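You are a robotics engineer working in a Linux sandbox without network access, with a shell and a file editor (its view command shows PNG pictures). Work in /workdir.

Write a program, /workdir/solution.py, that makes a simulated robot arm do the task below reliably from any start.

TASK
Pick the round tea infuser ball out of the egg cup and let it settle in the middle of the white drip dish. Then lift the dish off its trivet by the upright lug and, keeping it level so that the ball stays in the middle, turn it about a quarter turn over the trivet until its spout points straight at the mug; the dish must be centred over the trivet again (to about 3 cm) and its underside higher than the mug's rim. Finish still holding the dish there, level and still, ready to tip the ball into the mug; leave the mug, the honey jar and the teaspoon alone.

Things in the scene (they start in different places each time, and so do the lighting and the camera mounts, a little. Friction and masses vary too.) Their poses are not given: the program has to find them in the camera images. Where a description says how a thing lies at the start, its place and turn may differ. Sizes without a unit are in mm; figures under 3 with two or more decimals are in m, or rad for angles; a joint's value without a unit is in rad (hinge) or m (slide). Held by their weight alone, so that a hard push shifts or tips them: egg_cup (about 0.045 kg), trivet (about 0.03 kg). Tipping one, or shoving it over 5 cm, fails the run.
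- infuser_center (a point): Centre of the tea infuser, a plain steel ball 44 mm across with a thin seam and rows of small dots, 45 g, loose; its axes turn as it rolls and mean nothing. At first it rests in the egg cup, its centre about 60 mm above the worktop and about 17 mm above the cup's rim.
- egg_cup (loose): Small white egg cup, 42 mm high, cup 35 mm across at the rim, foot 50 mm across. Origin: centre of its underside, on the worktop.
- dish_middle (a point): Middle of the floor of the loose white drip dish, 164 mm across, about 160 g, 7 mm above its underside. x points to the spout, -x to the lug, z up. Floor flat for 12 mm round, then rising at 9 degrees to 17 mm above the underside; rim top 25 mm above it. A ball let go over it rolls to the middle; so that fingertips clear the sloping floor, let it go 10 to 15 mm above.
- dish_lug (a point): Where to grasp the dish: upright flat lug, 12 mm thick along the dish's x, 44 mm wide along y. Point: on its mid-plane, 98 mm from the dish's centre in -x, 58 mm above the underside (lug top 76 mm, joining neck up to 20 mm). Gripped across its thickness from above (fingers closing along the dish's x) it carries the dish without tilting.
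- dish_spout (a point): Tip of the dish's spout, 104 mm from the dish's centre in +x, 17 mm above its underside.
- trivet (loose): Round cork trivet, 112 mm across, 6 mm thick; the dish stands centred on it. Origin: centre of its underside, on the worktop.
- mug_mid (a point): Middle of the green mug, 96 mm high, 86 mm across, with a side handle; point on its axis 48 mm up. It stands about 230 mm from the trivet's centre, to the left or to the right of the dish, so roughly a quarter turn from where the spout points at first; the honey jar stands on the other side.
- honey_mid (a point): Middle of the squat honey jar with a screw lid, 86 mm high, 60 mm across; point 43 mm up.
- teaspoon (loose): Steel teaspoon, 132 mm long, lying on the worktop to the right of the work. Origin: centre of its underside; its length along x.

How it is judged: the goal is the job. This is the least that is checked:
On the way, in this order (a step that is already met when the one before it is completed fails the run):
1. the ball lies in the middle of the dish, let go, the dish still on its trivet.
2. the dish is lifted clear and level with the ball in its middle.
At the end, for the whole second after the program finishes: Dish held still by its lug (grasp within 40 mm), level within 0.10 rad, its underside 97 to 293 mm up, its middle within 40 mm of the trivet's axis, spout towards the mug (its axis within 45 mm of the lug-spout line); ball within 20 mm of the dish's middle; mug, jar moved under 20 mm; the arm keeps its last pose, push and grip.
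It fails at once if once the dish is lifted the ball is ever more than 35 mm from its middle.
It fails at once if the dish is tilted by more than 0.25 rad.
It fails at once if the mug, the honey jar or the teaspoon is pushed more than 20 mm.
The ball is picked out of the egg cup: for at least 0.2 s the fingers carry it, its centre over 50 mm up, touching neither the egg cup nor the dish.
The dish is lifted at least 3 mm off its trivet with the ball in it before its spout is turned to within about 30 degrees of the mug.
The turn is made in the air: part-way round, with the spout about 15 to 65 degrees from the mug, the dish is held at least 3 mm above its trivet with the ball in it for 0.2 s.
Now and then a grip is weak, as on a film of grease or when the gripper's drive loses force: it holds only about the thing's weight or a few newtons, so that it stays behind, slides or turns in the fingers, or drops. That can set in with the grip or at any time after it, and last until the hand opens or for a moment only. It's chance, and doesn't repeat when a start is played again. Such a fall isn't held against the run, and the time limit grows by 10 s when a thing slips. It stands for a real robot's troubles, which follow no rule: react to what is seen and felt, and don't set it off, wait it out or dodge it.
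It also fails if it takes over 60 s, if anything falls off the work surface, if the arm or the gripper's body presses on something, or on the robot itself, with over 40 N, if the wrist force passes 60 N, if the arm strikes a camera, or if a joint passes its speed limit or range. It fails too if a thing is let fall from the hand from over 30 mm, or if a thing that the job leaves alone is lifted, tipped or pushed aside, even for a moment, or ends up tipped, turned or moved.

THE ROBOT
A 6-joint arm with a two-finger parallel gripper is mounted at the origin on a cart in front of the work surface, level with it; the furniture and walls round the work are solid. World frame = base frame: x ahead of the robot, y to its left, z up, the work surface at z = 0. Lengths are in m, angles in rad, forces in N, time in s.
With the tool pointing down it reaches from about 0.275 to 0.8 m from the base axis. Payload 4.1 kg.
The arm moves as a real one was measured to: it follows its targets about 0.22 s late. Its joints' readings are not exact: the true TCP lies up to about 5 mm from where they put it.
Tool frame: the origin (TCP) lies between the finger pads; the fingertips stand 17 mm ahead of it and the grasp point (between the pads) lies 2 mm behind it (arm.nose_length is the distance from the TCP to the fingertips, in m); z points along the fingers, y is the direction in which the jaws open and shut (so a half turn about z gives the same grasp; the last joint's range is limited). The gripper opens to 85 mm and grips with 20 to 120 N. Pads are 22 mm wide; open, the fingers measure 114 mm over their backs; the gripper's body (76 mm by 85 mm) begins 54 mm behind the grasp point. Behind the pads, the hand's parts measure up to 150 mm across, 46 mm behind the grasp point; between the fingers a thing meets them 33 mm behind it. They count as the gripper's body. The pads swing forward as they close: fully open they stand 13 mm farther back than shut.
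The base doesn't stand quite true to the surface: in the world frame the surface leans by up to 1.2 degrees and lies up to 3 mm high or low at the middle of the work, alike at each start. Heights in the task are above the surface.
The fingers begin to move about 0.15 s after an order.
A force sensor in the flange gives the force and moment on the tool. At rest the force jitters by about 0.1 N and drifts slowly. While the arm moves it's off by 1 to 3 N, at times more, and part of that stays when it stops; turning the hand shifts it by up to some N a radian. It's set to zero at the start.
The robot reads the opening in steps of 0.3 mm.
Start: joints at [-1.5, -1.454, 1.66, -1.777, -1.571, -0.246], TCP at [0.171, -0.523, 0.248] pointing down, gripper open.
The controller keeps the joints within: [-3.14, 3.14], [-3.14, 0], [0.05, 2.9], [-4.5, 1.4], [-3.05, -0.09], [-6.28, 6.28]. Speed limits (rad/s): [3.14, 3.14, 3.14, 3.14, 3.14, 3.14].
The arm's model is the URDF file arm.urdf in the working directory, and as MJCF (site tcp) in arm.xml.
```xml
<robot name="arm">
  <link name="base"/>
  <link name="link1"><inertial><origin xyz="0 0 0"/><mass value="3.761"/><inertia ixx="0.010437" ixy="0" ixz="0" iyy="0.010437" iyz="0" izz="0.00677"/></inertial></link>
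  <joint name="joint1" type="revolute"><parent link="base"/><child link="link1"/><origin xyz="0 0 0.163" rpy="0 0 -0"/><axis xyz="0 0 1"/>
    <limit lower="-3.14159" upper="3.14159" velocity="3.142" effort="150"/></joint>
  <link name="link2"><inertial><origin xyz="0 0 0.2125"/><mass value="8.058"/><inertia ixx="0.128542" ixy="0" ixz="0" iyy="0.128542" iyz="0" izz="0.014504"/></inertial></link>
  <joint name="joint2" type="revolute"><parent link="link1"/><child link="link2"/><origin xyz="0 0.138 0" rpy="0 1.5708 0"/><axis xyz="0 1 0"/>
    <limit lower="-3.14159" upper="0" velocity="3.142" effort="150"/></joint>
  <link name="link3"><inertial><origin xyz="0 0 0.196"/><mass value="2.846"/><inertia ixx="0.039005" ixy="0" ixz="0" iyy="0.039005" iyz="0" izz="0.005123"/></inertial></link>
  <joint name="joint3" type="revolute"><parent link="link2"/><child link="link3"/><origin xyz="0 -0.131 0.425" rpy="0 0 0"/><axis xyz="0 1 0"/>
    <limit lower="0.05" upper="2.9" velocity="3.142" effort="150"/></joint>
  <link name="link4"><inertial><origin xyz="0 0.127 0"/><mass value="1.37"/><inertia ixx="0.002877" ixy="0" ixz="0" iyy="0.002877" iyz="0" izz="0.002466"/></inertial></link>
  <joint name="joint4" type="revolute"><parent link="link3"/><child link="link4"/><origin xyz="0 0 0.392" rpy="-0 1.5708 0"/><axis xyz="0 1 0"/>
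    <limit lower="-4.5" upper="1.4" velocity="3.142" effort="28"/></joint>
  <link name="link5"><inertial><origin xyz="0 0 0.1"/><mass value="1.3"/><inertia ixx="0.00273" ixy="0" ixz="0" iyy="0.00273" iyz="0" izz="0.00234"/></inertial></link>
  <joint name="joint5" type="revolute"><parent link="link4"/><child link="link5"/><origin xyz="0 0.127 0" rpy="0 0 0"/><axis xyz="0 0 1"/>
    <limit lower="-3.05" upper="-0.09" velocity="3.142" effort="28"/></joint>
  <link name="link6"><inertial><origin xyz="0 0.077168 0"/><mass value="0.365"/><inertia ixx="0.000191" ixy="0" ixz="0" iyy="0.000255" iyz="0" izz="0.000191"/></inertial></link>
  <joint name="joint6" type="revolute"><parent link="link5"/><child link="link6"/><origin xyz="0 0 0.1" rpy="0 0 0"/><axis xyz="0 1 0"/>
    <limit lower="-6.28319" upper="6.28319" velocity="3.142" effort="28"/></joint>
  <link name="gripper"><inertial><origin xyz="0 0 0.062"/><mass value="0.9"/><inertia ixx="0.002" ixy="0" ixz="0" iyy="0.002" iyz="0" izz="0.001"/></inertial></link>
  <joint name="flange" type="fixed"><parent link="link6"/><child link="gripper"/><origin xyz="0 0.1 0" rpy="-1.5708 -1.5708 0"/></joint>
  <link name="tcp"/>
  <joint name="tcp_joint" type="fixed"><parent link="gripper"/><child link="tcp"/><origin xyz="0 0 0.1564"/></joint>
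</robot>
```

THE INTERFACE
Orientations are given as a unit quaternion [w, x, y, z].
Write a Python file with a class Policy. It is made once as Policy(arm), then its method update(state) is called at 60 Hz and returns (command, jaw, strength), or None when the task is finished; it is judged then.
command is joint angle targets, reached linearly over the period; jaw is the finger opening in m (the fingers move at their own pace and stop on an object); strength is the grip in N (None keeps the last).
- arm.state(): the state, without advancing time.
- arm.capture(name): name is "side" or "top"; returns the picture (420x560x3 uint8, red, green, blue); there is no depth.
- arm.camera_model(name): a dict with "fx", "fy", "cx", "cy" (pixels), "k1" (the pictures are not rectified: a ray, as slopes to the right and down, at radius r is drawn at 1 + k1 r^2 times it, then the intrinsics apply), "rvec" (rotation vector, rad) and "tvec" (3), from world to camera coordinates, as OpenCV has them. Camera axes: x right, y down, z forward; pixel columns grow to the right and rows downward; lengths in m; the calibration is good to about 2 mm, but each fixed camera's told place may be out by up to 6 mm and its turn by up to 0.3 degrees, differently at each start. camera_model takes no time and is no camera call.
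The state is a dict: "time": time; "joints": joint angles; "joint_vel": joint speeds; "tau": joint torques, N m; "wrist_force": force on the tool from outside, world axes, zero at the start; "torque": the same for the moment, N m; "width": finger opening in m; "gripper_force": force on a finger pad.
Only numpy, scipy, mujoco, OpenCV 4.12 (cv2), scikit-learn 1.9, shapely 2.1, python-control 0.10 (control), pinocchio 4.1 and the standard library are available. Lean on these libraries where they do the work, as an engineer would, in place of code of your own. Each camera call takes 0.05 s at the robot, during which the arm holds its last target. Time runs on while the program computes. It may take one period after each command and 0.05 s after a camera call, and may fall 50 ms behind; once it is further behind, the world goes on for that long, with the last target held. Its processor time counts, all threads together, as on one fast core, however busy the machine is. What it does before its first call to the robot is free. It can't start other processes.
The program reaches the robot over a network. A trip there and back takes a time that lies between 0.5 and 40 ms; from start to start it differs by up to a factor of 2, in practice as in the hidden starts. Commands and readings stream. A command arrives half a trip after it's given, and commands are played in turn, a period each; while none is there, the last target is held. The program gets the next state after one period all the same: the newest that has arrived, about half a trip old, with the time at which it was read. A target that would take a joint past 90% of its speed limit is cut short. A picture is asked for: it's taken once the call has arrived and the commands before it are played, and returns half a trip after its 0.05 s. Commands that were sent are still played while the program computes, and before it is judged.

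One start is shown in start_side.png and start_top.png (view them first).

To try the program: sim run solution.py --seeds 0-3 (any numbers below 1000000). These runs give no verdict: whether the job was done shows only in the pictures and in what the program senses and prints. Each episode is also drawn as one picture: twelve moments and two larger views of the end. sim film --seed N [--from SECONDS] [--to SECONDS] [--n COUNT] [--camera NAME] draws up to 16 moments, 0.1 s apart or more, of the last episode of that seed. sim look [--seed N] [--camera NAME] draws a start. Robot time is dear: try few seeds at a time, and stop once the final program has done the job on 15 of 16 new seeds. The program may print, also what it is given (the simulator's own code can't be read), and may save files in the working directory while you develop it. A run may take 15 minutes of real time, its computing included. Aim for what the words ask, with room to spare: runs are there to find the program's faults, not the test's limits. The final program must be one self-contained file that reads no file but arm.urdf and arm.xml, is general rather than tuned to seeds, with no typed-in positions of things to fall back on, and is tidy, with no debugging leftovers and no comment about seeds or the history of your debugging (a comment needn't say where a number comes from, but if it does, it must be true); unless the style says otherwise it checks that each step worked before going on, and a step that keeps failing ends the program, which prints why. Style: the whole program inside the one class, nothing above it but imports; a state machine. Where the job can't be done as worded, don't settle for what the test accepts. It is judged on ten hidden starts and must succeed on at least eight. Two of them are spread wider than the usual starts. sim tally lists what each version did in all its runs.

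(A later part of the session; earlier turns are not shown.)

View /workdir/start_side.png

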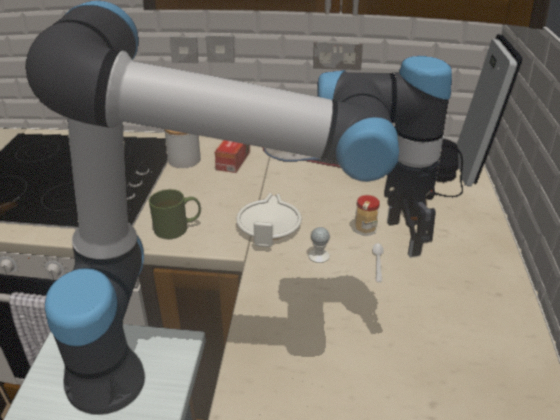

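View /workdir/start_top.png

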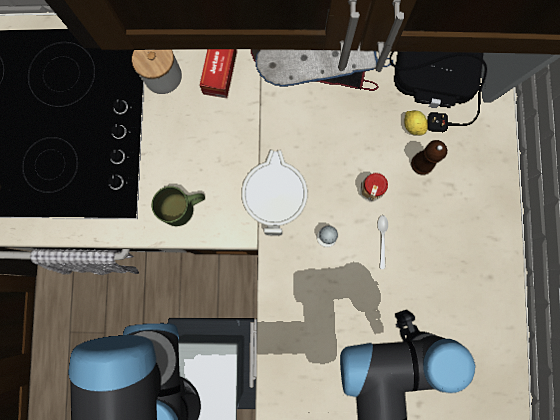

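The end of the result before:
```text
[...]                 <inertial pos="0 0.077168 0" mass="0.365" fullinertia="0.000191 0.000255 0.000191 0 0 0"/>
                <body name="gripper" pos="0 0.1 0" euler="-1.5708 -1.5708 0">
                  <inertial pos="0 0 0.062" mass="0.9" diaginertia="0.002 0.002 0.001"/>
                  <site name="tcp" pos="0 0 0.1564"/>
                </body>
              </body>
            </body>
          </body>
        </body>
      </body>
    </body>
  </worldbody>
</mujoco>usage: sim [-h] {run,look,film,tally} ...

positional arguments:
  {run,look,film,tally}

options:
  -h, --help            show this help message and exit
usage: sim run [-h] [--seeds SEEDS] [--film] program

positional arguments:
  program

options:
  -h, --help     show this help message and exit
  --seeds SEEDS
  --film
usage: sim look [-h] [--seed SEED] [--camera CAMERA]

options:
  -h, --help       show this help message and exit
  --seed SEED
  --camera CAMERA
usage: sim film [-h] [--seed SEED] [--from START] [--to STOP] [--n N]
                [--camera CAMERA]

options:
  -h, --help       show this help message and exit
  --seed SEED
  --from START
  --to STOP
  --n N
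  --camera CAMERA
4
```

```bash
cd /workdir; for s in 0 1 2; do sim look --seed $s; done; sim look --seed 0 --camera side; ls pics; sim tally; python3 -c "import cv2, matplotlib; print('ok')"; which python3 python
```

```text
picture: /workdir/pics/look_1.png
picture: /workdir/pics/look_2.png
picture: /workdir/pics/look_3.png
picture: /workdir/pics/look_4.png
look_1.png
look_2.png
look_3.png
look_4.png
no runs yet
ok
/bin/python3
/bin/python
```

View /workdir/pics/look_1.png

View /workdir/pics/look_2.png

View /workdir/pics/look_3.png

View /workdir/pics/look_4.png

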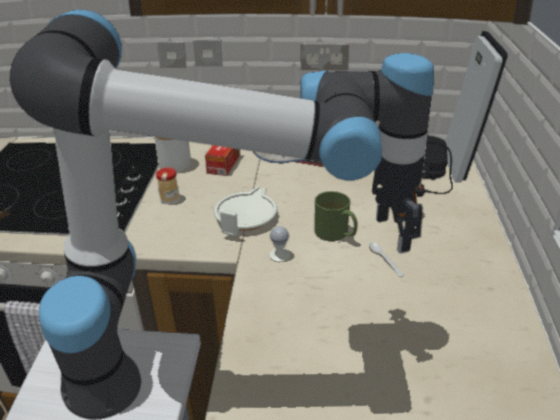

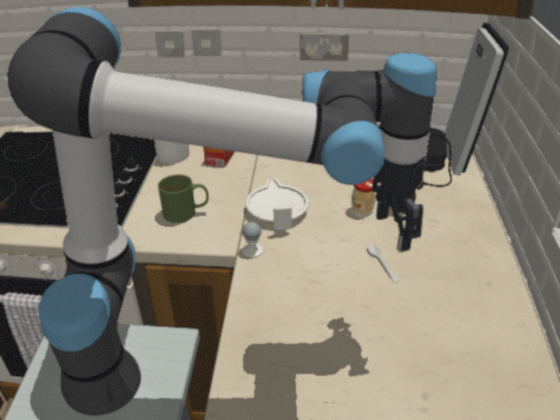

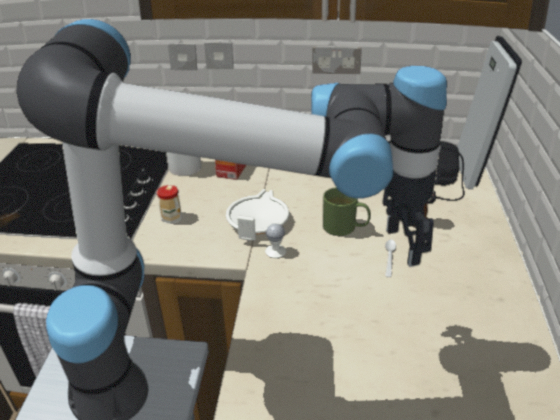

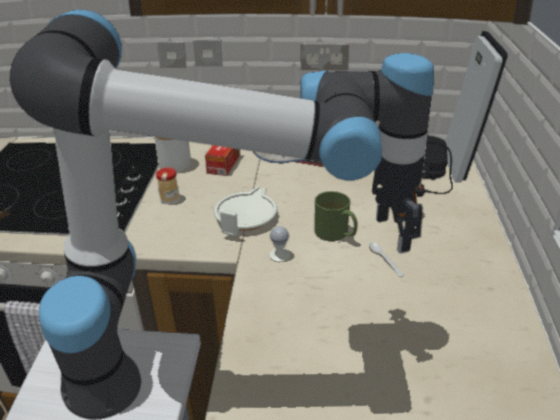

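```bash
cd /workdir; mkdir -p data; cat > grab.py <<'E'
import numpy as np, pickle, time, os
class Policy:
    def __init__(s, arm):
        s.arm=arm
        d={n:(arm.capture(n),arm.camera_model(n)) for n in ('top','side')}
        d['top2']=arm.capture('top')
        d['state']=arm.state()
        k=len(os.listdir('data'))
        pickle.dump(d,open('data/s%02d_%d.pkl'%(k,os.getpid()),'wb'))
        print(k,d['top'][1],d['side'][1],d['state'],[a for a in dir(arm) if a[0]!='_'], arm.nose_length)
    def update(s,st): return None
E
time sim run grab.py --seeds 0-11; ls data pics
```

```text
seed 0: ran (1.47 s)
  peaks (forces smoothed over 0.04 s; joint_speed as a share of its limit): {'wrist_N': 0.02, 'joint_speed': 0.0}
  printed:
    0 {'fx': 559.8733953680954, 'fy': 559.8733953680954, 'cx': 281.8154703193879, 'cy': 202.9344269136206, 'k1': -0.07355203708329033, 'rvec': array([ 2.14319567, -2.13885601,  0.15061692]), 'tvec': array([-0.26113002,  0.51422048,  1.30685312])} {'fx': 548.1676133857446, 'fy': 548.1676133857446, 'cx': 277.0526079349098, 'cy': 209.61118891643207, 'k1': -0.18492006717311849, 'rvec': array([ 1.67808828, -1.576402  ,  0.78758456]), 'tvec': array([-0.3249016 ,  0.3286174 ,  0.98283434])} {'time': 0.1667, 'joints': array([-1.500096, -1.453512,  1.659996, -1.777296, -1.5708  , -0.246096]), 'joint_vel': array([ 0.00055749,  0.00066127,  0.0014055 , -0.00309682, -0.00081098,
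           -0.00027289]), 'tau': array([ 1.90412919e-01, -2.73843543e+01, -2.27796686e+01, -2.56301533e+00,
            1.17333189e-02,  2.98568254e-03]), 'wrist_force': array([0.11111654, 0.01690072, 0.03341878]), 'torque': array([-0.00066722, -0.00548724,  0.00964365]), 'gripper_force': 0.0, 'width': 0.085263} ['PlanningError', 'camera_model', 'capture', 'nose_length', 'state'] 0.017
seed 1: ran (1.47 s)
  peaks (forces smoothed over 0.04 s; joint_speed as a share of its limit): {'wrist_N': 0.02, 'joint_speed': 0.0}
  printed:
    1 {'fx': 559.8733953680954, 'fy': 559.8733953680954, 'cx': 281.8154703193879, 'cy': 202.9344269136206, 'k1': -0.07355203708329033, 'rvec': array([ 2.13471067, -2.17669712,  0.12878999]), 'tvec': array([-0.26781793,  0.48687899,  1.31334984])} {'fx': 548.1676133857446, 'fy': 548.1676133857446, 'cx': 277.0526079349098, 'cy': 209.61118891643207, 'k1': -0.18492006717311849, 'rvec': array([ 1.7033392 , -1.59821686,  0.78094929]), 'tvec': array([-0.33347464,  0.32647893,  0.98780761])} {'time': 0.1667, 'joints': array([-1.500084, -1.4535  ,  1.660008, -1.777296, -1.5708  , -0.246096]), 'joint_vel': array([ 0.00167028, -0.00082813,  0.00107831, -0.00114121,  0.00104804,
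           -0.00213591]), 'tau': array([ 2.05177637e-01, -2.73772970e+01, -2.27730144e+01, -2.53173455e+00,
            2.00274992e-02, -5.63317325e-03]), 'wrist_force': array([-0.0237053 ,  0.13423356, -0.05948937]), 'torque': array([ 0.00651805,  0.00198541, -0.0006392 ]), 'gripper_force': 0.0, 'width': 0.085263} ['PlanningError', 'camera_model', 'capture', 'nose_length', 'state'] 0.017
seed 2: ran (1.47 s)
  peaks (forces smoothed over 0.04 s; joint_speed as a share of its limit): {'wrist_N': 0.02, 'joint_speed': 0.0}
  printed:
    2 {'fx': 559.8733953680954, 'fy': 559.8733953680954, 'cx': 281.8154703193879, 'cy': 202.9344269136206, 'k1': -0.07355203708329033, 'rvec': array([ 2.10737971, -2.17262175,  0.13837537]), 'tvec': array([-0.25680381,  0.50734773,  1.33652901])} {'fx': 548.1676133857446, 'fy': 548.1676133857446, 'cx': 277.0526079349098, 'cy': 209.61118891643207, 'k1': -0.18492006717311849, 'rvec': array([ 1.69216801, -1.55245371,  0.7724241 ]), 'tvec': array([-0.30885126,  0.35271067,  0.98159335])} {'time': 0.1667, 'joints': array([-1.500096, -1.4535  ,  1.660008, -1.777308, -1.5708  , -0.246108]), 'joint_vel': array([-2.39483175e-04,  8.41800985e-04, -3.52443861e-05, -7.67704059e-04,
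            7.17888703e-04, -2.49119141e-04]), 'tau': array([ 1.86270402e-01, -2.73673868e+01, -2.27689370e+01, -2.54483370e+00,
            3.42202273e-02,  6.81787669e-03]), 'wrist_force': array([-0.02294646,  0.04806462, -0.01409155]), 'torque': array([-0.00411068,  0.0080082 , -0.0042602 ]), 'gripper_force': 0.0, 'width': 0.085263} ['PlanningError', 'camera_model', 'capture', 'nose_length', 'state'] 0.017
seed 3: ran (1.47 s)
  peaks (forces smoothed over 0.04 s; joint_speed as a share of its limit): {'wrist_N': 0.02, 'joint_speed': 0.0}
  printed:
    3 {'fx': 559.8733953680954, 'fy': 559.8733953680954, 'cx': 281.8154703193879, 'cy': 202.9344269136206, 'k1': -0.07355203708329033, 'rvec': array([ 2.13328625, -2.16212607,  0.12643142]), 'tvec': array([-0.26596852,  0.49984215,  1.33566416])} {'fx': 548.1676133857446, 'fy': 548.1676133857446, 'cx': 277.0526079349098, 'cy': 209.61118891643207, 'k1': -0.18492006717311849, 'rvec': array([ 1.74608537, -1.51959399,  0.80077585]), 'tvec': array([-0.33228052,  0.31175097,  0.99956725])} {'time': 0.1667, 'joints': array([-1.500072, -1.453512,  1.660008, -1.777296, -1.5708  , -0.246108]), 'joint_vel': array([ 0.00143854,  0.00012869,  0.00057403, -0.00092291,  0.00148716,
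           -0.00071809]), 'tau': array([ 1.95219870e-01, -2.73708486e+01, -2.27706800e+01, -2.52634720e+00,
            2.76789945e-02, -5.78224914e-03]), 'wrist_force': array([-0.07968601, -0.03978567, -0.04772776]), 'torque': array([-0.00264852, -0.00662525, -0.0006038 ]), 'gripper_force': 0.0, 'width': 0.085263} ['PlanningError', 'camera_model', 'capture', 'nose_length', 'state'] 0.017
seed 4: ran (1.47 s)
  peaks (forces smoothed over 0.04 s; joint_speed as a share of its limit): {'wrist_N': 0.02, 'joint_speed': 0.0}
  printed:
    4 {'fx': 559.8733953680954, 'fy': 559.8733953680954, 'cx': 281.8154703193879, 'cy': 202.9344269136206, 'k1': -0.07355203708329033, 'rvec': array([ 2.10656931, -2.1773248 ,  0.15763747]), 'tvec': array([-0.26504504,  0.52663069,  1.2957792 ])} {'fx': 548.1676133857446, 'fy': 548.1676133857446, 'cx': 277.0526079349098, 'cy': 209.61118891643207, 'k1': -0.18492006717311849, 'rvec': array([ 1.71431775, -1.55490219,  0.8120139 ]), 'tvec': array([-0.33916096,  0.33639718,  0.98904196])} {'time': 0.1667, 'joints': array([-1.500096, -1.4535  ,  1.660008, -1.777296, -1.5708  , -0.246108]), 'joint_vel': array([-6.49231690e-04,  6.16997009e-06,  3.21959354e-03,  5.87339868e-04,
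           -1.60178449e-05,  7.36606108e-04]), 'tau': array([ 2.03422313e-01, -2.73858605e+01, -2.27875834e+01, -2.55225655e+00,
            4.06234255e-02,  4.20816866e-03]), 'wrist_force': array([-0.05741144,  0.04776074, -0.09040554]), 'torque': array([-0.00724146,  0.00488798,  0.00859168]), 'gripper_force': 0.0, 'width': 0.085263} ['PlanningError', 'camera_model', 'capture', 'nose_length', 'state'] 0.017
seed 5: ran (1.47 s)
  peaks (forces smoothed over 0.04 s; joint_speed as a share of its limit): {'wrist_N': 0.02, 'joint_speed': 0.0}
  printed:
    5 {'fx': 559.8733953680954, 'fy': 559.8733953680954, 'cx': 281.8154703193879, 'cy': 202.9344269136206, 'k1': -0.07355203708329033, 'rvec': array([ 2.11552685, -2.15909603,  0.15905559]), 'tvec': array([-0.26545612,  0.51032771,  1.32809392])} {'fx': 548.1676133857446, 'fy': 548.1676133857446, 'cx': 277.0526079349098, 'cy': 209.61118891643207, 'k1': -0.18492006717311849, 'rvec': array([ 1.71096492, -1.55280636,  0.75820944]), 'tvec': array([-0.30998408,  0.33019813,  0.97986418])} {'time': 0.175, 'joints': array([-1.500096, -1.453488,  1.660008, -1.777284, -1.570812, -0.246096]), 'joint_vel': array([-5.84470283e-04, -7.89216998e-04,  9.06409489e-04,  3.49365486e-05,
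            1.25336616e-03,  4.01568203e-04]), 'tau': array([ 1.92700303e-01, -2.73790406e+01, -2.27765846e+01, -2.54151887e+00,
            2.45205432e-02,  2.33701807e-03]), 'wrist_force': array([ 0.01050778, -0.08778166, -0.02935632]), 'torque': array([-0.00288041, -0.00046829,  0.00276299]), 'gripper_force': 0.0, 'width': 0.085263} ['PlanningError', 'camera_model', 'capture', 'nose_length', 'state'] 0.017
seed 6: ran (1.47 s)
  peaks (forces smoothed over 0.04 s; joint_speed as a share of its limit): {'wrist_N': 0.02, 'joint_speed': 0.0}
  printed:
    6 {'fx': 559.8733953680954, 'fy': 559.8733953680954, 'cx': 281.8154703193879, 'cy': 202.9344269136206, 'k1': -0.07355203708329033, 'rvec': array([ 2.16703586, -2.11817136,  0.13691145]), 'tvec': array([-0.29324043,  0.48594046,  1.33786333])} {'fx': 548.1676133857446, 'fy': 548.1676133857446, 'cx': 277.0526079349098, 'cy': 209.61118891643207, 'k1': -0.18492006717311849, 'rvec': array([ 1.72775027, -1.53657517,  0.77795852]), 'tvec': array([-0.31977764,  0.32485441,  1.00627134])} {'time': 0.175, 'joints': array([-1.500108, -1.4535  ,  1.660008, -1.77732 , -1.5708  , -0.246108]), 'joint_vel': array([ 6.14714526e-04,  1.23758293e-03, -3.84014560e-04,  8.00141150e-04,
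            2.24983973e-03,  3.66507635e-05]), 'tau': array([ 2.07647956e-01, -2.73718691e+01, -2.27633681e+01, -2.54129955e+00,
            4.77603474e-03,  1.14663354e-02]), 'wrist_force': array([ 0.02089568, -0.12434908,  0.03898127]), 'torque': array([-0.00324083,  0.00014246,  0.00346649]), 'gripper_force': 0.0, 'width': 0.085263} ['PlanningError', 'camera_model', 'capture', 'nose_length', 'state'] 0.017
seed 7: ran (1.47 s)
  peaks (forces smoothed over 0.04 s; joint_speed as a share of its limit): {'wrist_N': 0.02, 'joint_speed': 0.0}
  printed:
    7 {'fx': 559.8733953680954, 'fy': 559.8733953680954, 'cx': 281.8154703193879, 'cy': 202.9344269136206, 'k1': -0.07355203708329033, 'rvec': array([ 2.14583268, -2.17675233,  0.16004222]), 'tvec': array([-0.28865325,  0.49610973,  1.30051322])} {'fx': 548.1676133857446, 'fy': 548.1676133857446, 'cx': 277.0526079349098, 'cy': 209.61118891643207, 'k1': -0.18492006717311849, 'rvec': array([ 1.72682032, -1.51168377,  0.8029624 ]), 'tvec': array([-0.34130054,  0.31431583,  0.98376399])} {'time': 0.1667, 'joints': array([-1.500108, -1.453488,  1.660008, -1.777308, -1.570812, -0.246096]), 'joint_vel': array([-0.00085314,  0.00041536, -0.00100338, -0.0006737 ,  0.00206217,
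            0.00190178]), 'tau': array([ 1.98859208e-01, -2.73765048e+01, -2.27536138e+01, -2.55852666e+00,
            2.03582263e-02, -4.17542438e-03]), 'wrist_force': array([-0.07832386, -0.08734509, -0.00955854]), 'torque': array([0.00491012, 0.00630866, 0.01067787]), 'gripper_force': 0.0, 'width': 0.085263} ['PlanningError', 'camera_model', 'capture', 'nose_length', 'state'] 0.017
seed 8: ran (1.47 s)
  peaks (forces smoothed over 0.04 s; joint_speed as a share of its limit): {'wrist_N': 0.02, 'joint_speed': 0.0}
  printed:
    9 {'fx': 559.8733953680954, 'fy': 559.8733953680954, 'cx': 281.8154703193879, 'cy': 202.9344269136206, 'k1': -0.07355203708329033, 'rvec': array([ 2.10905355, -2.17009476,  0.17389165]), 'tvec': array([-0.2688688 ,  0.51495545,  1.31550321])} {'fx': 548.1676133857446, 'fy': 548.1676133857446, 'cx': 277.0526079349098, 'cy': 209.61118891643207, 'k1': -0.18492006717311849, 'rvec': array([ 1.69641028, -1.58623213,  0.7805952 ]), 'tvec': array([-0.3235197 ,  0.33871038,  0.97407897])} {'time': 0.1667, 'joints': array([-1.500096, -1.4535  ,  1.660008, -1.777308, -1.570812, -0.246096]), 'joint_vel': array([-0.00064147, -0.0009173 ,  0.00138938,  0.00063194,  0.00183549,
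           -0.00088022]), 'tau': array([ 2.04774310e-01, -2.73598818e+01, -2.27679168e+01, -2.54183306e+00,
            1.40596683e-02, -4.61612670e-03]), 'wrist_force': array([-0.07621816,  0.04745689, -0.1269777 ]), 'torque': array([-0.00216624, -0.00574155,  0.00434481]), 'gripper_force': 0.0, 'width': 0.085263} ['PlanningError', 'camera_model', 'capture', 'nose_length', 'state'] 0.017
seed 9: ran (1.47 s)
  peaks (forces smoothed over 0.04 s; joint_speed as a share of its limit): {'wrist_N': 0.02, 'joint_speed': 0.0}
  printed:
    10 {'fx': 559.8733953680954, 'fy': 559.8733953680954, 'cx': 281.8154703193879, 'cy': 202.9344269136206, 'k1': -0.07355203708329033, 'rvec': array([ 2.13710794, -2.11971611,  0.14574752]), 'tvec': array([-0.26073268,  0.50470265,  1.32877774])} {'fx': 548.1676133857446, 'fy': 548.1676133857446, 'cx': 277.0526079349098, 'cy': 209.61118891643207, 'k1': -0.18492006717311849, 'rvec': array([ 1.74126443, -1.51338065,  0.78006749]), 'tvec': array([-0.33183668,  0.31767437,  0.98664512])} {'time': 0.175, 'joints': array([-1.500108, -1.4535  ,  1.66002 , -1.777308, -1.570788, -0.246096]), 'joint_vel': array([ 2.29424256e-05, -4.13227422e-04, -5.99166016e-05,  1.76144287e-04,
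            1.49277486e-03, -1.01841711e-03]), 'tau': array([ 2.03248931e-01, -2.73709039e+01, -2.27682542e+01, -2.54481117e+00,
            8.70162902e-03, -9.72555520e-03]), 'wrist_force': array([-0.06907154, -0.048922  , -0.03386018]), 'torque': array([ 0.00034232,  0.00417001, -0.00367643]), 'gripper_force': 0.0, 'width': 0.085263} ['PlanningError', 'camera_model', 'capture', 'nose_length', 'state'] 0.017
seed 10: ran (1.47 s)
  peaks (forces smoothed over 0.04 s; joint_speed as a share of its limit): {'wrist_N': 0.02, 'joint_speed': 0.0}
  printed:
    8 {'fx': 559.8733953680954, 'fy': 559.8733953680954, 'cx': 281.8154703193879, 'cy': 202.9344269136206, 'k1': -0.07355203708329033, 'rvec': array([ 2.11810328, -2.18052208,  0.15474542]), 'tvec': array([-0.27862579,  0.50670336,  1.33414365])} {'fx': 548.1676133857446, 'fy': 548.1676133857446, 'cx': 277.0526079349098, 'cy': 209.61118891643207, 'k1': -0.18492006717311849, 'rvec': array([ 1.72631791, -1.5374827 ,  0.80684929]), 'tvec': array([-0.31773296,  0.31919592,  0.97154615])} {'time': 0.1667, 'joints': array([-1.500084, -1.4535  ,  1.659996, -1.77732 , -1.5708  , -0.246096]), 'joint_vel': array([-0.00092832, -0.00213639,  0.00145819, -0.00076714,  0.00093278,
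           -0.00057356]), 'tau': array([ 2.02674870e-01, -2.73808125e+01, -2.27765522e+01, -2.53637355e+00,
            1.21013916e-02,  1.06105017e-03]), 'wrist_force': array([-0.15318153, -0.19430402,  0.14737285]), 'torque': array([-0.00866414,  0.00541262, -0.00071459]), 'gripper_force': 0.0, 'width': 0.085263} ['PlanningError', 'camera_model', 'capture', 'nose_length', 'state'] 0.017
seed 11: ran (1.47 s)
  peaks (forces smoothed over 0.04 s; joint_speed as a share of its limit): {'wrist_N': 0.02, 'joint_speed': 0.0}
  printed:
    11 {'fx': 559.8733953680954, 'fy': 559.8733953680954, 'cx': 281.8154703193879, 'cy': 202.9344269136206, 'k1': -0.07355203708329033, 'rvec': array([ 2.1404193 , -2.12095063,  0.16626612]), 'tvec': array([-0.27494353,  0.5113627 ,  1.29604988])} {'fx': 548.1676133857446, 'fy': 548.1676133857446, 'cx': 277.0526079349098, 'cy': 209.61118891643207, 'k1': -0.18492006717311849, 'rvec': array([ 1.72397497, -1.50891821,  0.79748542]), 'tvec': array([-0.3195561 ,  0.32927459,  0.98646032])} {'time': 0.1667, 'joints': array([-1.500096, -1.453488,  1.659996, -1.777296, -1.5708  , -0.246108]), 'joint_vel': array([ 0.00016599, -0.00145752,  0.00130853,  0.00034192,  0.001005  ,
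           -0.00036764]), 'tau': array([ 2.09028315e-01, -2.73564180e+01, -2.27746005e+01, -2.53717779e+00,
            2.52094891e-02,  1.65988366e-02]), 'wrist_force': array([ 0.07363584, -0.07692345,  0.04051923]), 'torque': array([ 0.00201921,  0.00694624, -0.00819066]), 'gripper_force': 0.0, 'width': 0.085263} ['PlanningError', 'camera_model', 'capture', 'nose_length', 'state'] 0.017
12 run
data:
s00_1003.pkl
s01_1001.pkl
s02_1002.pkl
s03_1005.pkl
s04_1033.pkl
s05_1036.pkl
s06_1039.pkl
s07_1042.pkl
s08_1071.pkl
s09_1065.pkl
s10_1068.pkl
s11_1079.pkl

pics:
look_1.png
look_2.png
look_3.png
look_4.png

real	0m19.055s
user	0m0.023s
sys	0m0.004s
```

```bash
cd /workdir; cat > mont.py <<'E'
import pickle,glob,cv2,numpy as np
D=[pickle.load(open(f,'rb')) for f in sorted(glob.glob('data/s*.pkl'))]
for n in('top','side'):
    m=D[0][n][1];R=cv2.Rodrigues(m['rvec'])[0];print(n,-R.T@m['tvec'])
    T=[cv2.resize(d[n][0][110:290,120:440,::-1],None,fx=2,fy=2,interpolation=cv2.INTER_CUBIC) for d in D[:12]]
    cv2.imwrite(f'pics/m_{n}.png',np.vstack([np.hstack(T[i:i+3]) for i in range(0,12,3)]))
T=[np.hstack([cv2.resize(d[n][0][y:y+130,205:345,::-1],None,fx=6,fy=6,interpolation=cv2.INTER_NEAREST) for n,y in(('top',135),('side',160))]) for d in D[:2]]
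cv2.imwrite('pics/z.png',np.vstack(T))
print(np.std(D[0]['top'][0].astype(float)-D[0]['top2']))
E
python mont.py
```

View /workdir/pics/m_top.png

View /workdir/pics/m_side.png

View /workdir/pics/z.png

```text
top [ 0.31654839 -0.27043857  1.36643213]
side [-0.58592098 -0.39515219  0.82466063]
1.6591098957085286
```

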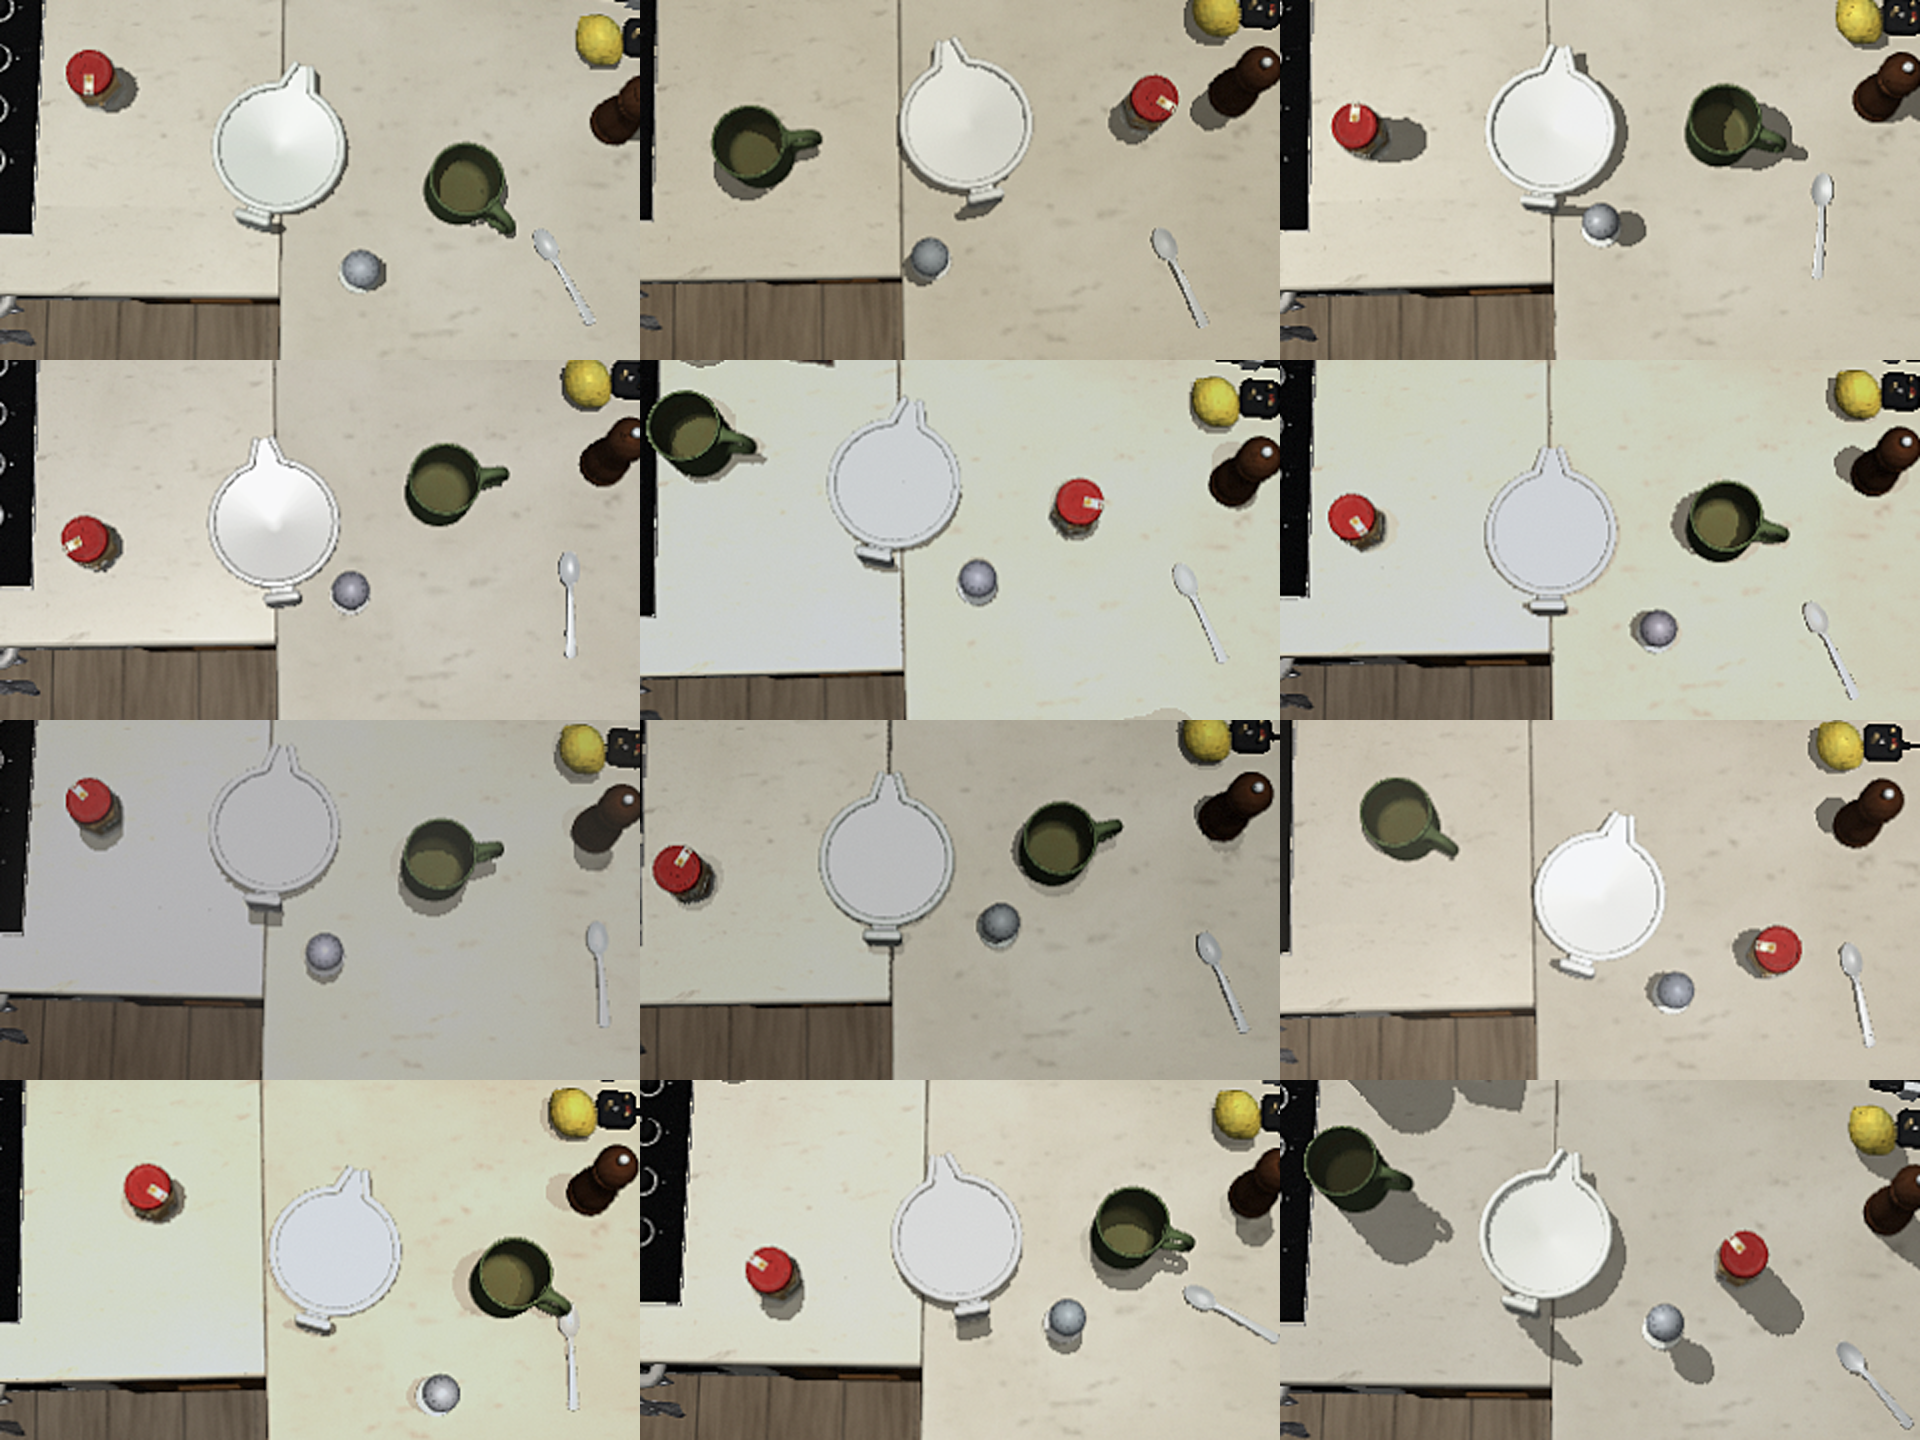

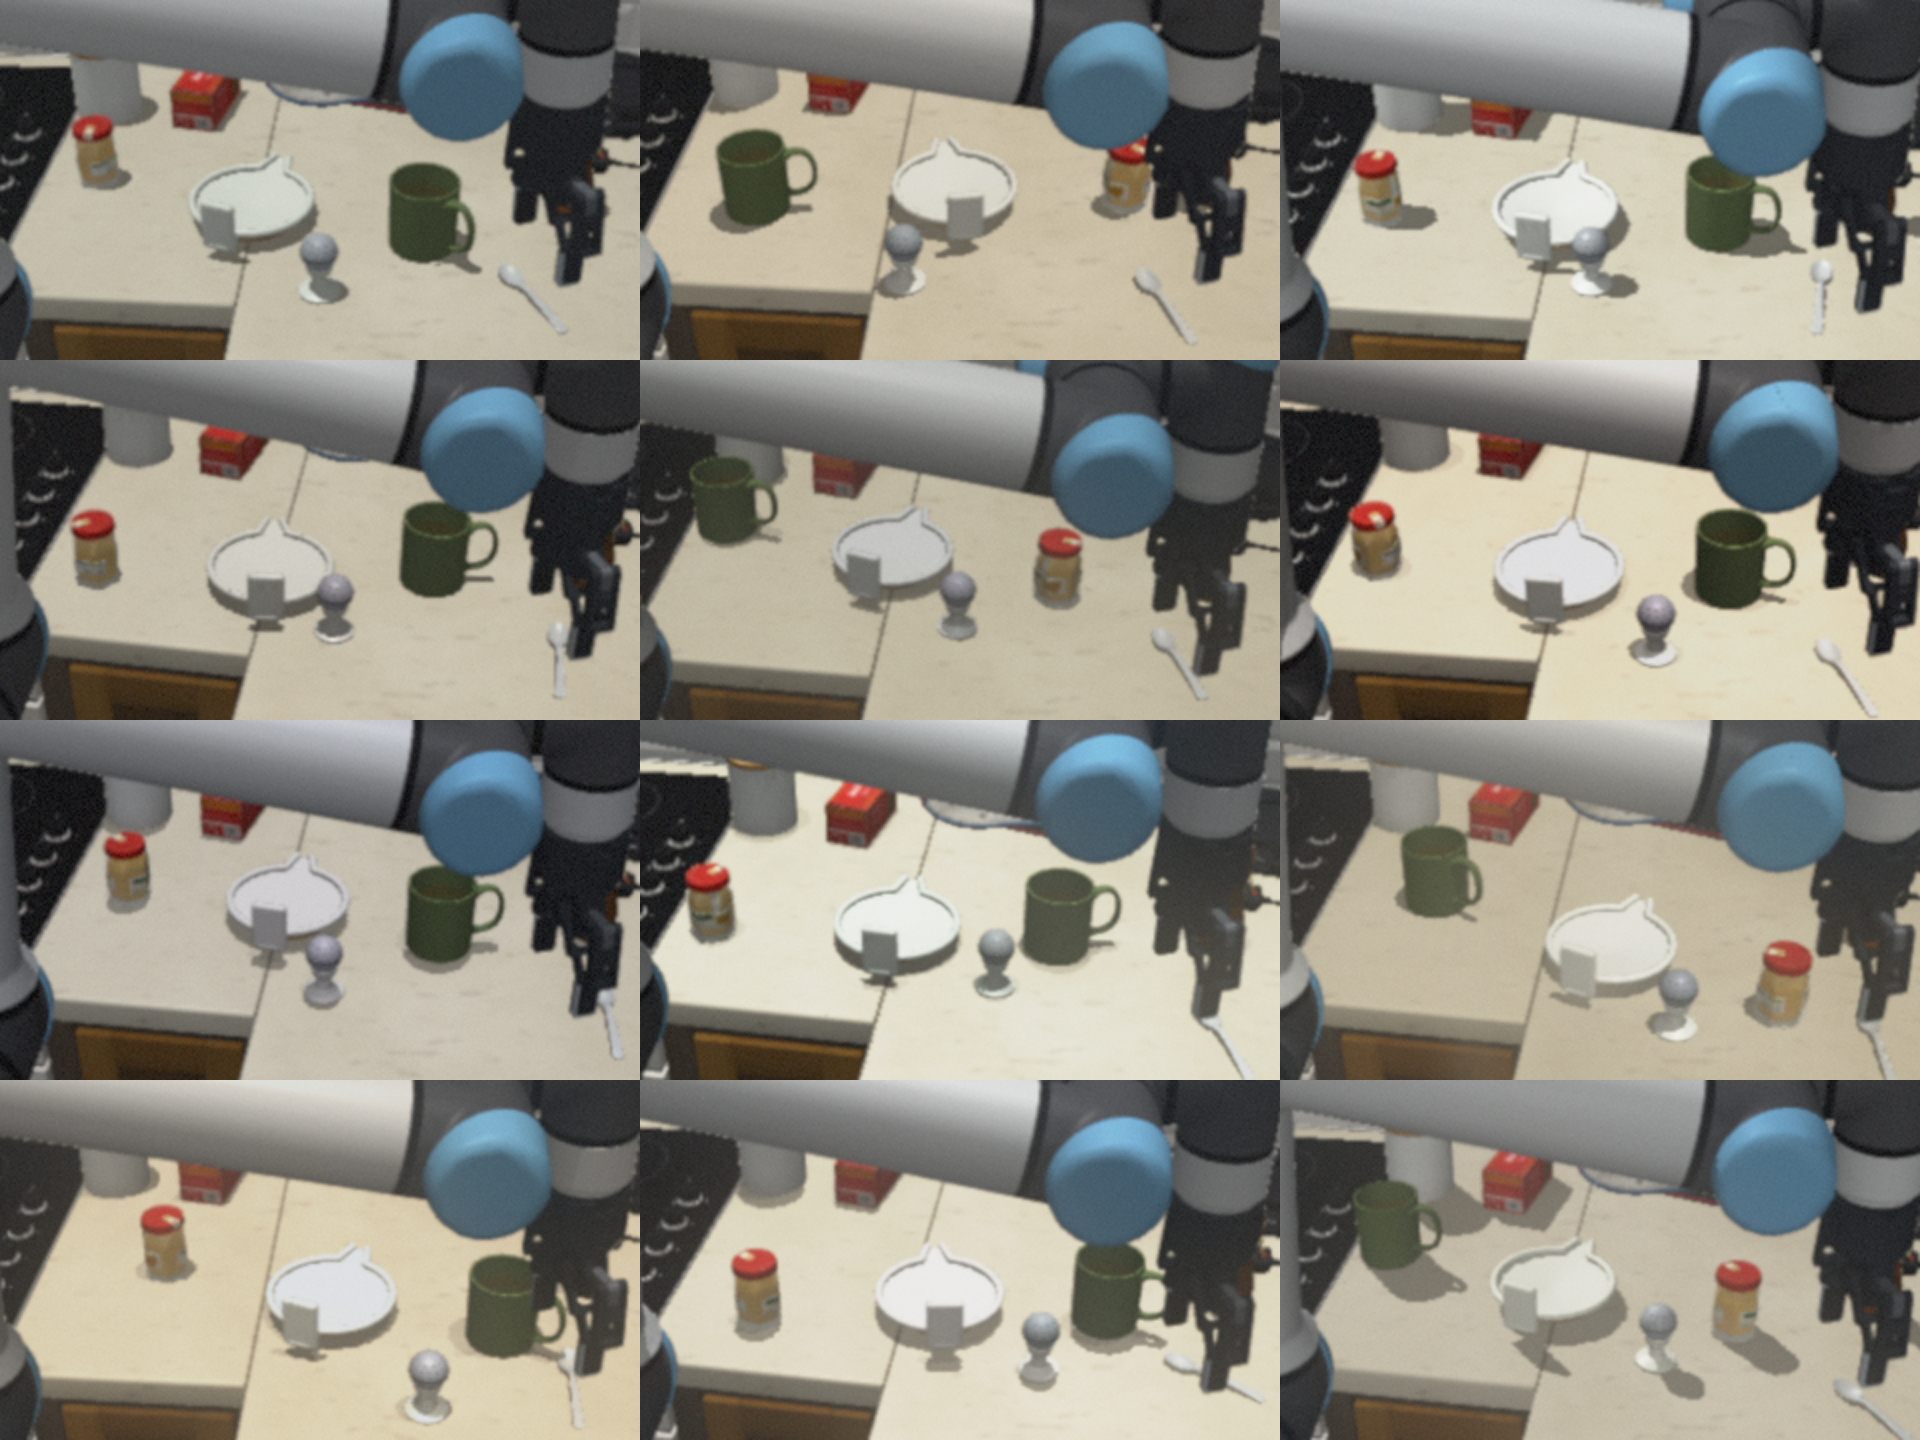

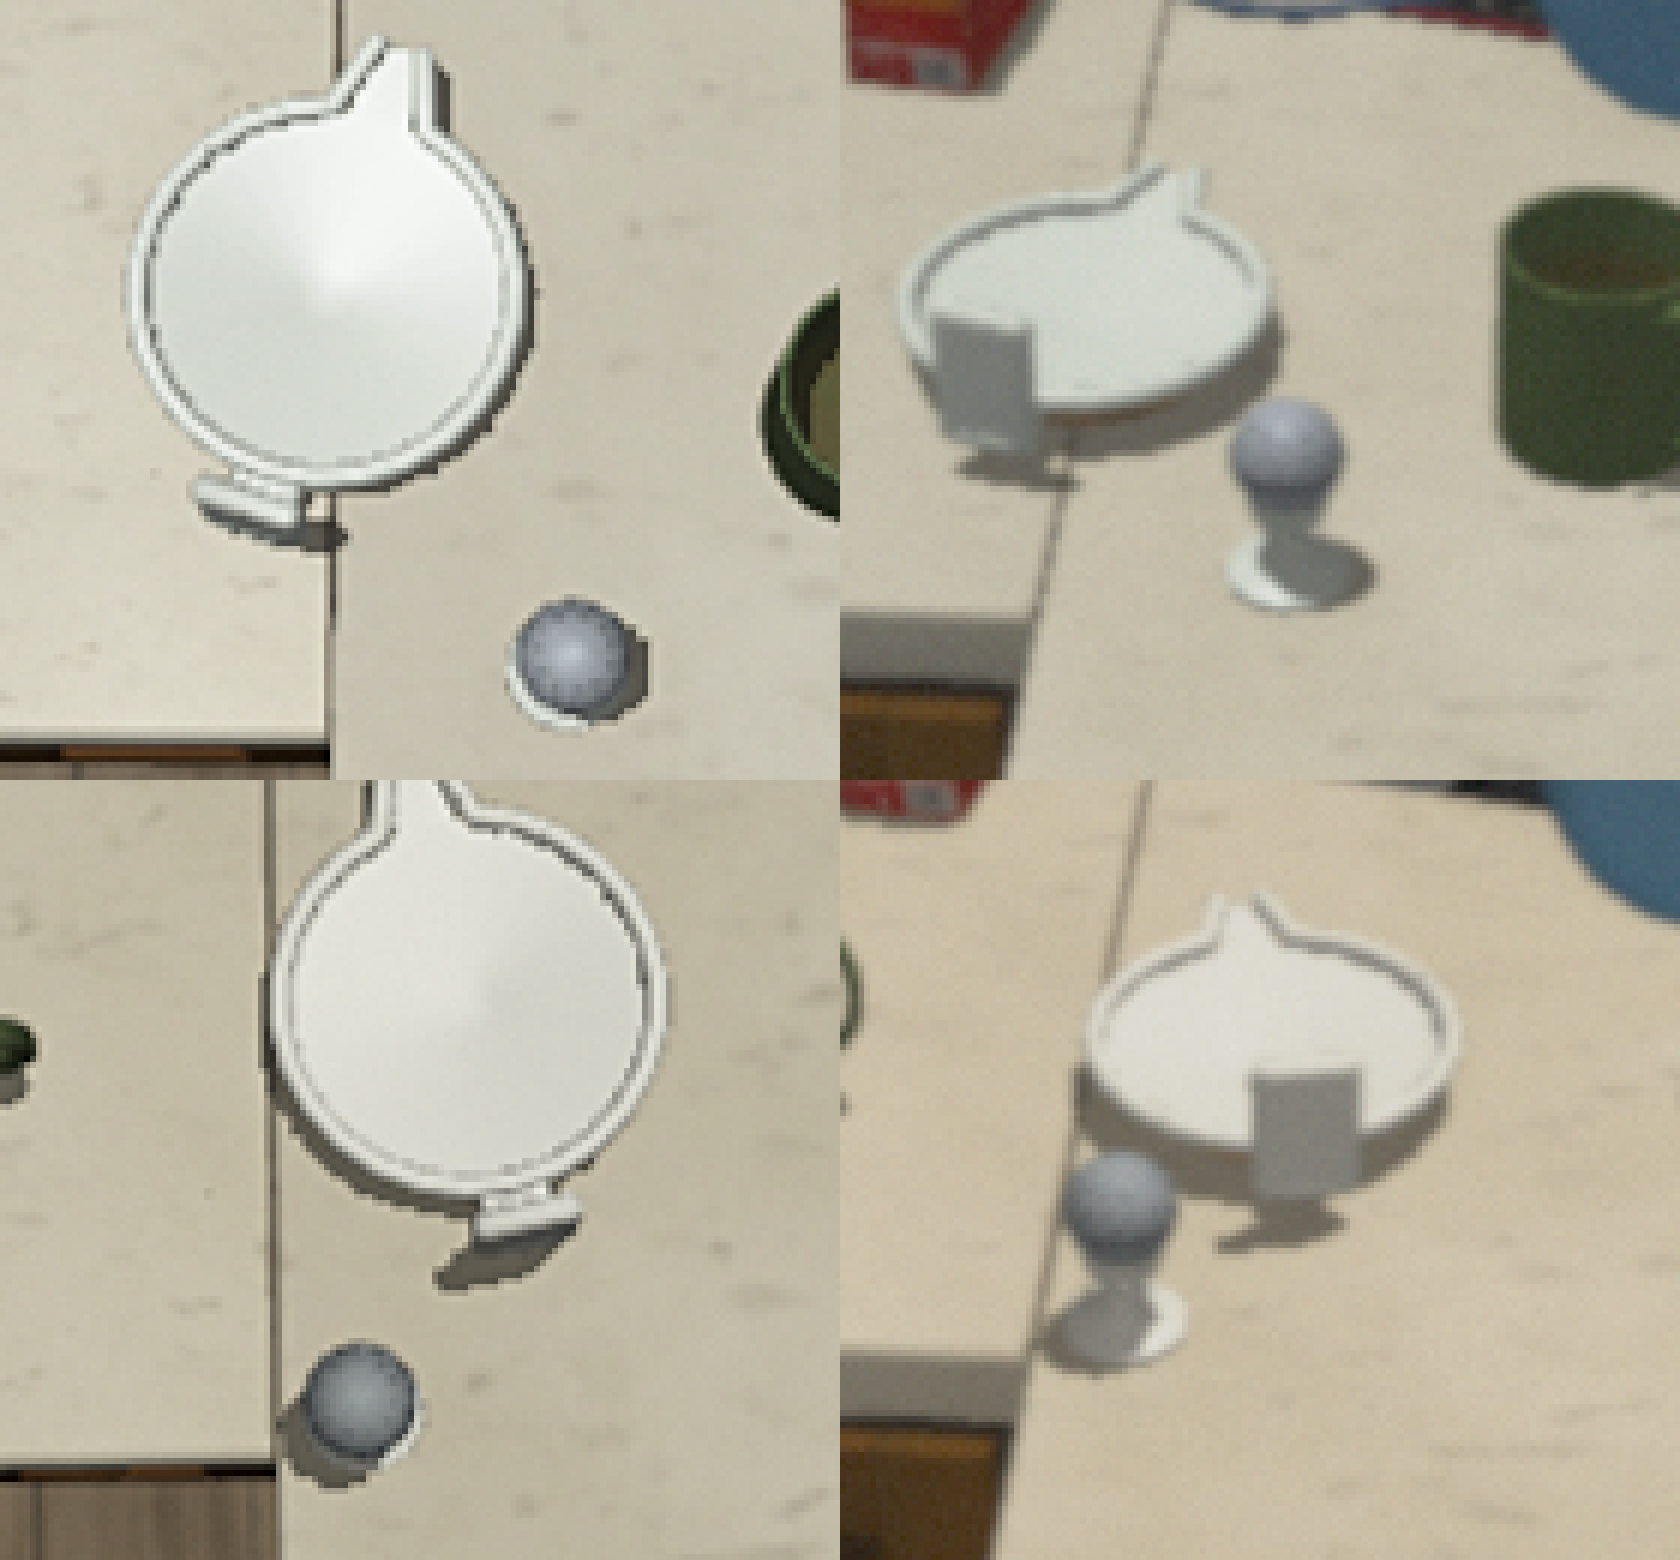

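```bash
cd /workdir; cat > vis.py <<'E'
import pickle,glob,cv2,numpy as np
from scipy.ndimage import map_coordinates
from scipy.optimize import minimize
D=[pickle.load(open(f,'rb')) for f in sorted(glob.glob('data/s*.pkl'))]
def proj(m,P):
    R=cv2.Rodrigues(m['rvec'])[0];c=P@R.T+m['tvec'];s=c[...,:2]/c[...,2:]
    s=s*(1+m['k1']*(s**2).sum(-1,keepdims=True))
    return s*[m['fx'],m['fy']]+[m['cx'],m['cy']]
def ortho(im,m,c,z,half,res,yaw=0):
    g=np.arange(-half,half+res/2,res);X,Y=np.meshgrid(-g,-g,indexing='ij')
    cs,sn=np.cos(yaw),np.sin(yaw)
    P=np.stack([c[0]+cs*X-sn*Y,c[1]+sn*X+cs*Y,0*X+z],-1)
    u=proj(m,P).astype('f4');return cv2.remap(im,u[...,0],u[...,1],cv2.INTER_CUBIC),P
if __name__=='__main__':
  acc=[];acc2=[]
  for d in D:
    im,m=d['top'];g=np.log(im.mean(2).astype('f4')+20)
    o,P=ortho(g,m,(.5,-.25),.031,.3,.002)
    rr=np.hypot(*np.mgrid[-48:49,-48:49])*2
    ring=lambda r:(lambda k:k/k.sum())(np.exp(-.5*((rr-r)/1.2)**2))
    rid=np.clip(o-cv2.GaussianBlur(o,(0,0),2),-.08,.08)
    s=cv2.filter2D(rid,-1,(ring(79)-.5*ring(74)-.5*ring(84)).astype('f4'))
    i=np.unravel_index(s.argmax(),s.shape);c=P[i][:2]
    a=np.linspace(0,2*np.pi,120,endpoint=False)
    def samp(P):u=proj(m,P);return map_coordinates(g,[u[...,1],u[...,0]],order=1)
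    def circ(c,r):return np.c_[c[0]+r*np.cos(a),c[1]+r*np.sin(a),0*a+.031]
    f=lambda p:-np.tanh((samp(circ(p/1e3,p[2]/1e3))-.5*samp(circ(p/1e3,p[2]/1e3-.004))-.5*samp(circ(p/1e3,p[2]/1e3+.004)))/.15).mean()
    p0=np.r_[c*1e3,79];r=minimize(f,p0,method='Nelder-Mead',options=dict(initial_simplex=np.vstack([p0,p0+np.eye(3)])))
    c=r.x[:2]/1e3
    def sp(y):
        x=np.linspace(.082,.1,8);w=np.interp(x,[.078,.104],[.02,.0105]);t=0
        for s_ in(1,-1):
            def pt(dw):return samp(np.c_[c[0]+np.cos(y)*x-np.sin(y)*s_*(w+dw),c[1]+np.sin(y)*x+np.cos(y)*s_*(w+dw),0*x+.031])
            t+=np.tanh((pt(0)-.5*pt(.004)-.5*pt(-.004))/.15).mean()
        return t
    ys=np.arange(-.8,.8,.005);y=ys[np.argmax([sp(y) for y in ys])]
    print(s.max().round(3),r.x.round(1),r.fun.round(2),np.degrees(y).round(1))
    acc.append(ortho(im,m,c,.031,.125,.0003125,y)[0]);acc2.append(ortho(im,m,c,.082,.125,.0003125,y)[0])
  o=np.hstack([np.mean(acc,0),np.mean(acc2,0)])[...,::-1].astype('u1').copy()
  for k in range(0,801,32):
    for x0 in(0,801): o[(k+16)%801,x0+395:x0+405]=(0,0,255); o[395:405,x0+(k+16)%801]=(0,0,255)
  cv2.imwrite('pics/z.png',o)
E
python vis.py
```

View /workdir/pics/z.png

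```text
0.041 [ 556.9 -213.1   78.2] -0.45 -9.2
0.036 [ 550.2 -270.8   78.4] -0.41 11.7
0.058 [ 574.6 -207.7   77. ] -0.88 -7.4
0.025 [758.7  52.1  76.8] -0.11 44.1
0.029 [ 603.9 -202.5   79.3] -0.26 -20.6
0.022 [756.5  50.2  79.2] -0.1 45.6
0.031 [ 574.9 -218.2   79.3] -0.3 -6.6
0.025 [ 551.7 -203.2   76.6] -0.85 -2.0
0.037 [ 513.8 -287.7   76.8] -0.75 -18.0
0.027 [ 528.7 -297.    76.7] -0.67 -17.8
0.031 [ 530.4 -248.3   80.4] -0.43 14.6
0.036 [ 556.5 -198.2   76.4] -0.86 -14.6
```

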